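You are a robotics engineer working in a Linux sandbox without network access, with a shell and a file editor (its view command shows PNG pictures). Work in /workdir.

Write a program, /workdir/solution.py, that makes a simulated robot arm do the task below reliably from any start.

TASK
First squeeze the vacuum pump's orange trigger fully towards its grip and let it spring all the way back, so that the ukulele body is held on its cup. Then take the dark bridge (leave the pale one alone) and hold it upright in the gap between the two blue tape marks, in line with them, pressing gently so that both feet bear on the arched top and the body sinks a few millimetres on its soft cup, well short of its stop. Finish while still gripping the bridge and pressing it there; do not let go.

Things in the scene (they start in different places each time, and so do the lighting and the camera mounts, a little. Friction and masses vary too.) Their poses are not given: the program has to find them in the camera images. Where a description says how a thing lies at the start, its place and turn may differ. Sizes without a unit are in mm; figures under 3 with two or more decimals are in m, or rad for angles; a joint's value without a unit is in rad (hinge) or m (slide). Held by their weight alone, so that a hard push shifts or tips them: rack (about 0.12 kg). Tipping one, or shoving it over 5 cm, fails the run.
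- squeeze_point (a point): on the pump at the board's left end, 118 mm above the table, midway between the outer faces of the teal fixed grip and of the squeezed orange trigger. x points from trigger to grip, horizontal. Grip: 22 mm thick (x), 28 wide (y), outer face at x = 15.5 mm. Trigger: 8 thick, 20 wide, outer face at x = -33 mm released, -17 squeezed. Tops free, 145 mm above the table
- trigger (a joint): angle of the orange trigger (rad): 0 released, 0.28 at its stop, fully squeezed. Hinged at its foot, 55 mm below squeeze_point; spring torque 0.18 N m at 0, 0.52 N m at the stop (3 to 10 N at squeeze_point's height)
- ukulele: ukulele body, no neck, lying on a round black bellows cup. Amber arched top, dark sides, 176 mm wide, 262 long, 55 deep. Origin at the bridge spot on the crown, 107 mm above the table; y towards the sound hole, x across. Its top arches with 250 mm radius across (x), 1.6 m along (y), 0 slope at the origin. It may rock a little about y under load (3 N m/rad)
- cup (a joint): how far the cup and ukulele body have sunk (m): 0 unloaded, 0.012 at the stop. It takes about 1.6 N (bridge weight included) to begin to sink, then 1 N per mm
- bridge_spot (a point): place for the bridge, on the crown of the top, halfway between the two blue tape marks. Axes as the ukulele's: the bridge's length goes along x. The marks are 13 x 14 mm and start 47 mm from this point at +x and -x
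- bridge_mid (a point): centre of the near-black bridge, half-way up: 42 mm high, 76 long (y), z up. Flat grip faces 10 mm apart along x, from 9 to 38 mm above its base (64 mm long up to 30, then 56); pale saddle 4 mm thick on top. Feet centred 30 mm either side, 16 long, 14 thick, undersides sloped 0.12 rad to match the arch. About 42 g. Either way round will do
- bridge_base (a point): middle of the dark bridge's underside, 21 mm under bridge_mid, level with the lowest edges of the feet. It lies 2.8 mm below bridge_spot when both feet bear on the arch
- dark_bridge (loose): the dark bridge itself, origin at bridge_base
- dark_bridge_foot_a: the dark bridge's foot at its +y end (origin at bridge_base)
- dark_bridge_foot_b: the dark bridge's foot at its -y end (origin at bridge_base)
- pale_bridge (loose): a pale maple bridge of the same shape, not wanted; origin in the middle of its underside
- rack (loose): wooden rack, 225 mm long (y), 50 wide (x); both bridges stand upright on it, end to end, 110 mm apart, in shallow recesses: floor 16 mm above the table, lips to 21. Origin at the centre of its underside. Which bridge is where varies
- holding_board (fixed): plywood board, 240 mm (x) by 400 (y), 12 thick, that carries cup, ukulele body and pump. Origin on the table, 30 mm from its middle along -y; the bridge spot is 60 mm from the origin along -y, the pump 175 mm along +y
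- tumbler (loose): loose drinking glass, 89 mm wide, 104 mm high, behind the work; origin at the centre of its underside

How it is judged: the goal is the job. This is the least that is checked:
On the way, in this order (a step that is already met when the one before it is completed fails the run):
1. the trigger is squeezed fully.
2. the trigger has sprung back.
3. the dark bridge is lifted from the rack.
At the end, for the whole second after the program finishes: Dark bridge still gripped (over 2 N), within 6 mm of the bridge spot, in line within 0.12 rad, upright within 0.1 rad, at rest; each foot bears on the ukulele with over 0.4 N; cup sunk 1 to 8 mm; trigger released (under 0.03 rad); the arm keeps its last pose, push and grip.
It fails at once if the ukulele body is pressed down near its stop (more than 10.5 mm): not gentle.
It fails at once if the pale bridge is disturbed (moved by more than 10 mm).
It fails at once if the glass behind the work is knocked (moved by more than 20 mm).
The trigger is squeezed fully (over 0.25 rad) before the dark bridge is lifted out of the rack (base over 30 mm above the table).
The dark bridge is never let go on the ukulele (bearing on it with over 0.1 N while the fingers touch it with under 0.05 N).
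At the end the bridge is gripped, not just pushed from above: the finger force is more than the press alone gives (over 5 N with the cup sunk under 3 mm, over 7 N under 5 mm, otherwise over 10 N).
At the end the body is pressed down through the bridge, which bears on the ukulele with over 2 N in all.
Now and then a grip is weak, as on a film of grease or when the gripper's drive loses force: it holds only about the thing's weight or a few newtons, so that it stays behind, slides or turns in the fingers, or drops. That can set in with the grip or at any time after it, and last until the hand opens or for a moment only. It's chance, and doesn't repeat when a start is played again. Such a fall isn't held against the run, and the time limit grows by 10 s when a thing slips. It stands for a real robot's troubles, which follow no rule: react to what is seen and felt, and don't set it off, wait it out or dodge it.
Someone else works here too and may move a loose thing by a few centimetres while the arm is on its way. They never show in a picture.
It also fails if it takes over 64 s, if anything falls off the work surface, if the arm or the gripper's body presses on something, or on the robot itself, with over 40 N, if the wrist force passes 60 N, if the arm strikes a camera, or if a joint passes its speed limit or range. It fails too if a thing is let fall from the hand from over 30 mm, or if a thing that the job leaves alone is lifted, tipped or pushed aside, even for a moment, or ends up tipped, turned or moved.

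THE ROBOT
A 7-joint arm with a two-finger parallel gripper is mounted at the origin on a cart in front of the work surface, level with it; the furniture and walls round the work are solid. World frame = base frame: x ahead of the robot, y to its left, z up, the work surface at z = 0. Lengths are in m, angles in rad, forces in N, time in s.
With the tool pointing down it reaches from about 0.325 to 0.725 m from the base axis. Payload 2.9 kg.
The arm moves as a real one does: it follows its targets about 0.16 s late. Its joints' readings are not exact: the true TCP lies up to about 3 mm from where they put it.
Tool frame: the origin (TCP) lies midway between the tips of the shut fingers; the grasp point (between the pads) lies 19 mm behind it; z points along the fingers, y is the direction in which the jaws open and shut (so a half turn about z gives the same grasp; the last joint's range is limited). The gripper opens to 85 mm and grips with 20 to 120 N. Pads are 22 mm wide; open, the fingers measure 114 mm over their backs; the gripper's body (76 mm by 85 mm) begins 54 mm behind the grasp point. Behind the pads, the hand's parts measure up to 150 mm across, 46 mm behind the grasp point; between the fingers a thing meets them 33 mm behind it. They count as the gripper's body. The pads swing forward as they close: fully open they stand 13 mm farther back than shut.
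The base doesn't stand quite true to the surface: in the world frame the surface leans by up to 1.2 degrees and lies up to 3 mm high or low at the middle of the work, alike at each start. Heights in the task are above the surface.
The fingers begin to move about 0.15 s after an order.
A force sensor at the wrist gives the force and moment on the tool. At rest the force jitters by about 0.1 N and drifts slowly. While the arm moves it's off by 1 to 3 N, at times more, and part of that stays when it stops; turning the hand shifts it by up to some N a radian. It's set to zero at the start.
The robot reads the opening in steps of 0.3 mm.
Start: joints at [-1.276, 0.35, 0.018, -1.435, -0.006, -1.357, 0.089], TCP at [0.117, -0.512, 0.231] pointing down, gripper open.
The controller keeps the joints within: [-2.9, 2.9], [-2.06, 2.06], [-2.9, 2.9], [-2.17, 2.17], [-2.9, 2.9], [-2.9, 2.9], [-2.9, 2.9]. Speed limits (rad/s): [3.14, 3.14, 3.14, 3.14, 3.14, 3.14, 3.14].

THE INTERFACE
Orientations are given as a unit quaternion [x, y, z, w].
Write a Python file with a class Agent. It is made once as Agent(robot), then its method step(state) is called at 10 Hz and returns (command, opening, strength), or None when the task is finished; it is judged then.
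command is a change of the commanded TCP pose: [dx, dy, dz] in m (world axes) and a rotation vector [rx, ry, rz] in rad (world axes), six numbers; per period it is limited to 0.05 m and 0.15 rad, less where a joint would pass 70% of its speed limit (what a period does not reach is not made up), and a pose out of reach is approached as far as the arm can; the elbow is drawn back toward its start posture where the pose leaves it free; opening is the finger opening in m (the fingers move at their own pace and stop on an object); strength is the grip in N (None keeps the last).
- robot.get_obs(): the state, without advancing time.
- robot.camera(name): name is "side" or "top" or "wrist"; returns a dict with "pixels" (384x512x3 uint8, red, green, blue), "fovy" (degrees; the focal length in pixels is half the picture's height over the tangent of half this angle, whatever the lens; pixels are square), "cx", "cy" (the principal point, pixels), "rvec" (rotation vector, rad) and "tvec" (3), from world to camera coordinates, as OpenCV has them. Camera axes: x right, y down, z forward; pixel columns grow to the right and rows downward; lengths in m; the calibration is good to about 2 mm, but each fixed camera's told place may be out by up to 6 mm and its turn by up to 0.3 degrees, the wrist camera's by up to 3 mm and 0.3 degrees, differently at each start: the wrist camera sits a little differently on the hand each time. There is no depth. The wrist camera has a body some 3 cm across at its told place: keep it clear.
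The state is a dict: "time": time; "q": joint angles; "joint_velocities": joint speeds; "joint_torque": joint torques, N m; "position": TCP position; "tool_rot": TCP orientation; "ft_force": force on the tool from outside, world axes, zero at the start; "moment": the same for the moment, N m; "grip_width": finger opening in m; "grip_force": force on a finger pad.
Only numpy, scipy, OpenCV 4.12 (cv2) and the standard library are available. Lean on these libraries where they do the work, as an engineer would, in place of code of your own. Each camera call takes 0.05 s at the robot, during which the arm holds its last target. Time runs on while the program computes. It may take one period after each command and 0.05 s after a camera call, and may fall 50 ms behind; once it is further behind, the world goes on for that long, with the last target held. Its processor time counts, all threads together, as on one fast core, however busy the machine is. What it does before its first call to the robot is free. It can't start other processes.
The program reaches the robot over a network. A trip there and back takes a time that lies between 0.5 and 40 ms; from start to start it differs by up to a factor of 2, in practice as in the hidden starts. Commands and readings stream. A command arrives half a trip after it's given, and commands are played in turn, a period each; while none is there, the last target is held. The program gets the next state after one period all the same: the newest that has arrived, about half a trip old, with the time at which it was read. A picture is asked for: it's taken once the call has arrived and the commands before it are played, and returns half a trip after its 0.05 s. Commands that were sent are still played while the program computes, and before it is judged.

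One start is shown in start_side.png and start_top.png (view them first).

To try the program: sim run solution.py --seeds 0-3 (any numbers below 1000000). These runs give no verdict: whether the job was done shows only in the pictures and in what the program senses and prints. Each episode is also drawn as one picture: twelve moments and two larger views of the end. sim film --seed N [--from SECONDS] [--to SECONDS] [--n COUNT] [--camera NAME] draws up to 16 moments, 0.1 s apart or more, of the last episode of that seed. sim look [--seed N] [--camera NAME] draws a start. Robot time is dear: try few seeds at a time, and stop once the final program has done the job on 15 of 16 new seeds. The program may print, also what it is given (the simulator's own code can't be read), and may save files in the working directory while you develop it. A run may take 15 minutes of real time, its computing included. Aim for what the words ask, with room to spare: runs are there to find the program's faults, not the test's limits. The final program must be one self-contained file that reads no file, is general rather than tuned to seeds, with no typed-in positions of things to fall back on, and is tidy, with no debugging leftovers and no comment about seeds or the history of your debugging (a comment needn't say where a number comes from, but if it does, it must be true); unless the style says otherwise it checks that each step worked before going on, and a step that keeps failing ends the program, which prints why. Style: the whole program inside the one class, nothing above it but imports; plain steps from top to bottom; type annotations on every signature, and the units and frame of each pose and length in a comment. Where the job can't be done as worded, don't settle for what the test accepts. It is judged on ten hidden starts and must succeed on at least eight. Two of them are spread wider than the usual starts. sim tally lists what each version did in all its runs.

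View /workdir/start_side.png

View /workdir/start_top.png

```bash
cd /workdir; ls -la; sim --help; sim run --help; sim look --help; sim film --help; nproc; python3 -c "import numpy,scipy,cv2;print(numpy.__version__,scipy.__version__,cv2.__version__)"; pip list 2>/dev/null
```

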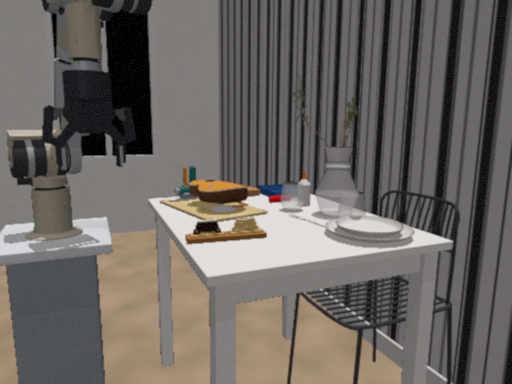

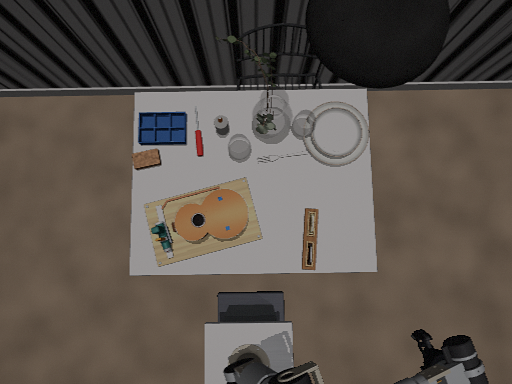

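```text
total 580
drwxr-xr-x  3 agent agent   4096 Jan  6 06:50 .
drwxr-xr-x 23 root  root    4096 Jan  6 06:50 ..
drwxr-xr-x  2 agent agent   4096 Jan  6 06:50 pics
-rw-r--r--  1 agent agent 318135 Jan  1  1970 start_side.png
-rw-r--r--  1 agent agent 260009 Jan  1  1970 start_top.png
usage: sim [-h] {run,look,film,tally} ...

positional arguments:
  {run,look,film,tally}

options:
  -h, --help            show this help message and exit
usage: sim run [-h] [--seeds SEEDS] [--film] program

positional arguments:
  program

options:
  -h, --help     show this help message and exit
  --seeds SEEDS
  --film
usage: sim look [-h] [--seed SEED] [--camera CAMERA]

options:
  -h, --help       show this help message and exit
  --seed SEED
  --camera CAMERA
usage: sim film [-h] [--seed SEED] [--from START] [--to STOP] [--n N]
                [--camera CAMERA]

options:
  -h, --help       show this help message and exit
  --seed SEED
  --from START
  --to STOP
  --n N
  --camera CAMERA
4
2.3.5 1.16.1 4.12.0
```

```bash
cd /workdir; for s in 0 1 2 3 4 5 6 7; do sim look --seed $s --camera top; done; sim look --seed 0 --camera wrist; sim look --seed 0; ls pics; sim tally
```

```text
picture: /workdir/pics/look_1.png
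picture: /workdir/pics/look_2.png
picture: /workdir/pics/look_3.png
picture: /workdir/pics/look_4.png
picture: /workdir/pics/look_5.png
picture: /workdir/pics/look_6.png
picture: /workdir/pics/look_7.png
picture: /workdir/pics/look_8.png
picture: /workdir/pics/look_9.png
picture: /workdir/pics/look_10.png
look_1.png
look_10.png
look_2.png
look_3.png
look_4.png
look_5.png
look_6.png
look_7.png
look_8.png
look_9.png
no runs yet
```

```bash
cd /workdir; python3 -c "
import cv2,numpy as np
ims=[cv2.imread(f'pics/look_{i}.png') for i in range(1,9)]
print(ims[0].shape)
c=[cv2.resize(i[60:300,100:420],None,fx=1.6,fy=1.6,interpolation=cv2.INTER_CUBIC) for i in ims]
c.append(c[0]*0)
cv2.imwrite('m.png',np.vstack([np.hstack(c[k*3:k*3+3]) for k in range(3)]))
"
```

View /workdir/m.png

View /workdir/pics/look_9.png

```text
(384, 512, 3)
```

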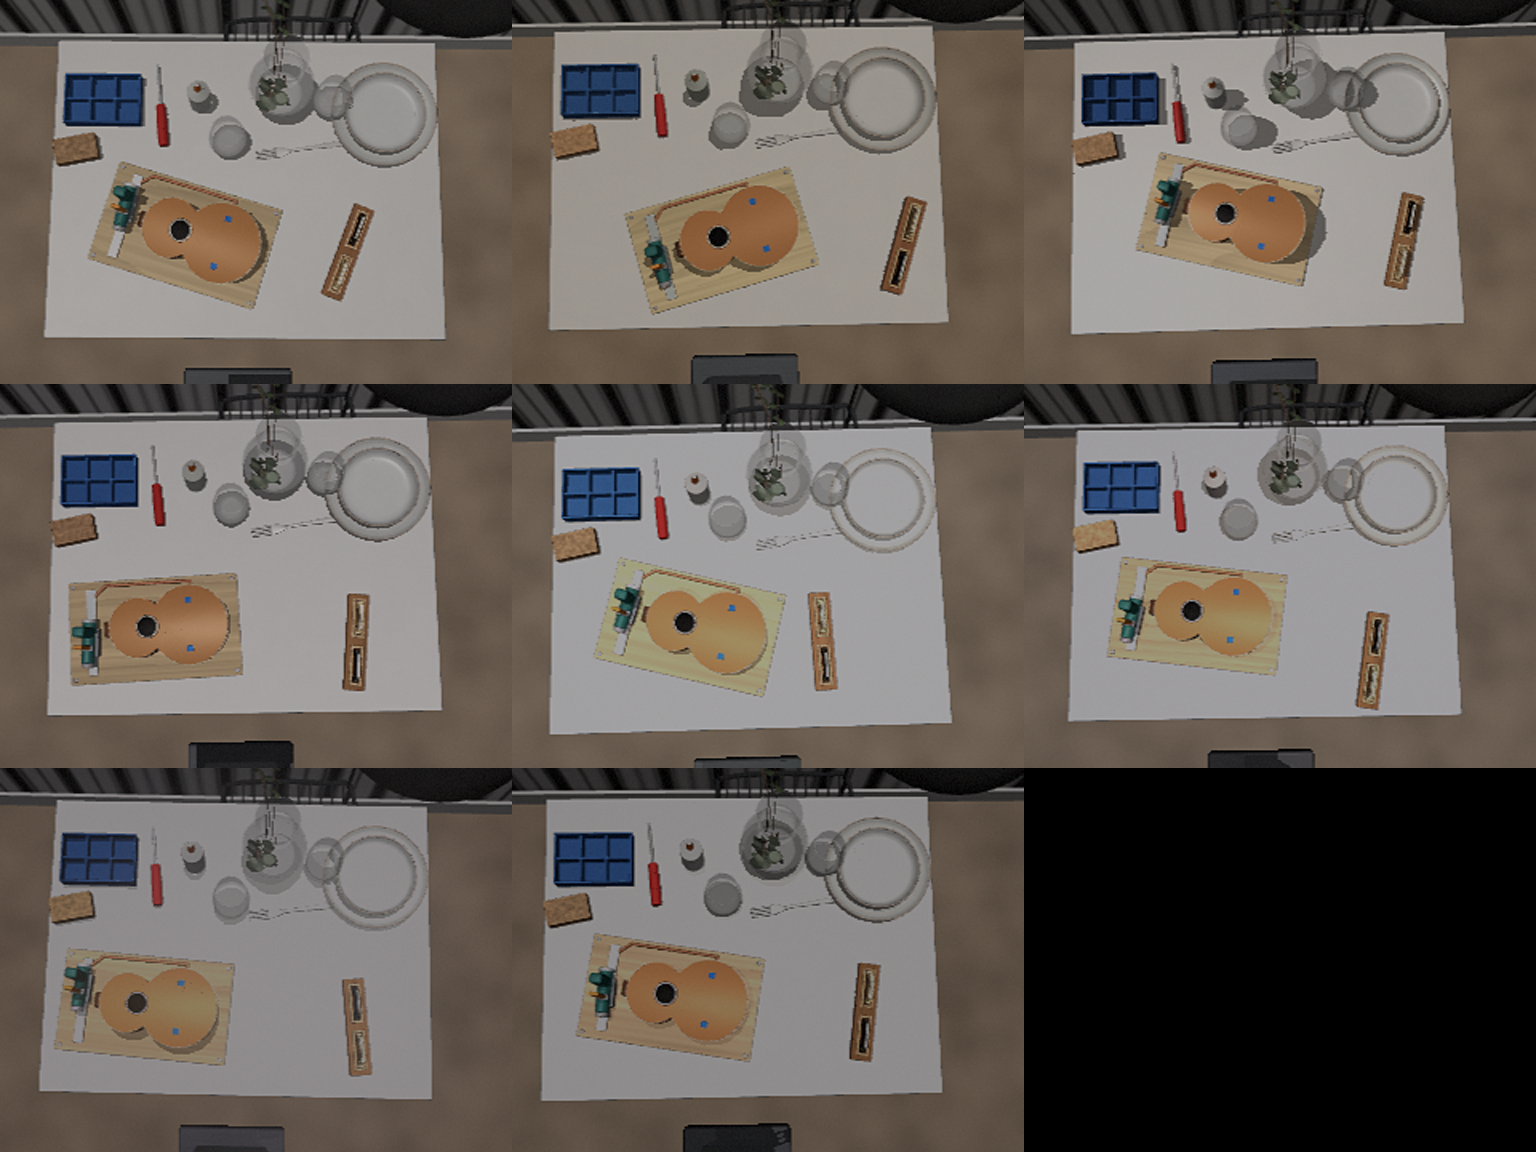

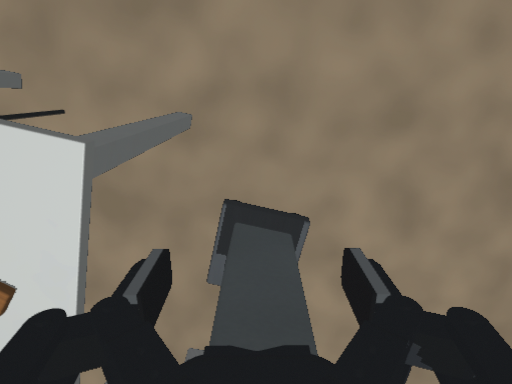

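```bash
cd /workdir; mkdir -p d; cat > probe.py <<'E'
import numpy as np, pickle, cv2
from scipy.spatial.transform import Rotation as R
class Agent:
    def __init__(s, robot):
        s.r=robot
        d={n:robot.camera(n) for n in ('top','side','wrist')}
        o=robot.get_obs(); print(o)
        for n,c in d.items():
            Rc=R.from_rotvec(c['rvec']).as_matrix(); p=-Rc.T@np.array(c['tvec'])
            print(n,{k:v for k,v in c.items() if k!='pixels'},p,Rc.T)
        Rt=R.from_quat(o['tool_rot']).as_matrix(); print(Rt); print(Rt.T@(p-o['position']),Rt.T@Rc.T)
        pickle.dump((d,o),open('/workdir/d/p0.pk','wb'))
    def step(s,st): return None
E
sim run probe.py --seeds 0; ls d
```

```text
seed 0: ran (1.5 s)
  peaks (forces smoothed over 0.04 s; joint_speed as a share of its limit): {'wrist_N': 0.87, 'joint_speed': 0.0}
  printed:
    {'time': 0.1917, 'q': array([-1.28037641,  0.35474735,  0.02215139, -1.44134051, -0.00622962,
           -1.35729076,  0.09063038]), 'joint_velocities': array([ 0.00239962,  0.00632813,  0.00302478, -0.00351473,  0.00311296,
            0.00026147, -0.00025734]), 'joint_torque': array([ 1.33744531e-01, -2.30009633e+01, -1.25673482e+00,  1.22725742e+01,
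           -2.08806463e+00, -1.28411065e-02, -9.41037849e-03]), 'position': array([ 0.11561307, -0.50966536,  0.22596628]), 'tool_rot': array([ 0.78106548, -0.6244212 , -0.00443399, -0.00390085]), 'ft_force': array([-0.36538478,  0.07383019,  0.46852264]), 'moment': array([-0.01439682,  0.01429369,  0.00968619]), 'grip_force': 0.0, 'grip_width': 0.085536}
    top {'fovy': 54.28381688985593, 'cx': 252.19957896659187, 'cy': 189.47598117210921, 'rvec': array([ 2.16401118, -2.15892184,  0.11604043]), 'tvec': array([-0.01786833,  0.62528988,  1.34019119])} [ 0.47155318 -0.02316558  1.40161339] [[ 0.00261589 -0.99372507  0.11181971]
     [-0.99998572 -0.00207846  0.00492254]
     [-0.00465924 -0.11183099 -0.99371632]]
    side {'fovy': 51.935130089859996, 'cx': 252.57379824996323, 'cy': 192.52303540900098, 'rvec': array([ 1.70654602, -0.38938547,  0.26364193]), 'tvec': array([-0.56506994,  0.15518704,  1.13502659])} [ 0.09408839 -1.23234504  0.32271582] [[ 0.91545386 -0.1080786   0.38763803]
     [-0.40005458 -0.14006405  0.90572534]
     [-0.04359537 -0.98422613 -0.17145952]]
    wrist {'fovy': 66.11417535020348, 'cx': 256.80928357250434, 'cy': 188.35397615738185, 'rvec': array([-0.33905122,  3.04416801,  0.50817959]), 'tvec': array([-0.00080664,  0.45219856,  0.54453286])} [ 0.13235683 -0.58989854  0.36810541] [[-9.75484170e-01 -2.08048204e-01 -7.17396646e-02]
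     [-2.20069445e-01  9.22599560e-01  3.16827227e-01]
     [ 2.71647468e-04  3.24847653e-01 -9.45766318e-01]]
    [[ 2.20157001e-01 -9.75462286e-01 -2.05492564e-03]
     [-9.75393101e-01 -2.20165888e-01  1.16309833e-02]
     [-1.17980101e-02 -5.56282108e-04 -9.99930246e-01]]
    [ 0.08026819  0.00125263 -0.14309682] [[-1.08655712e-04 -9.49533070e-01 -3.13666921e-01]
     [ 9.99999652e-01 -3.62482211e-04  7.50902175e-04]
     [-8.26705127e-04 -3.13666730e-01  9.49532779e-01]]
1 run
p0.pk
```

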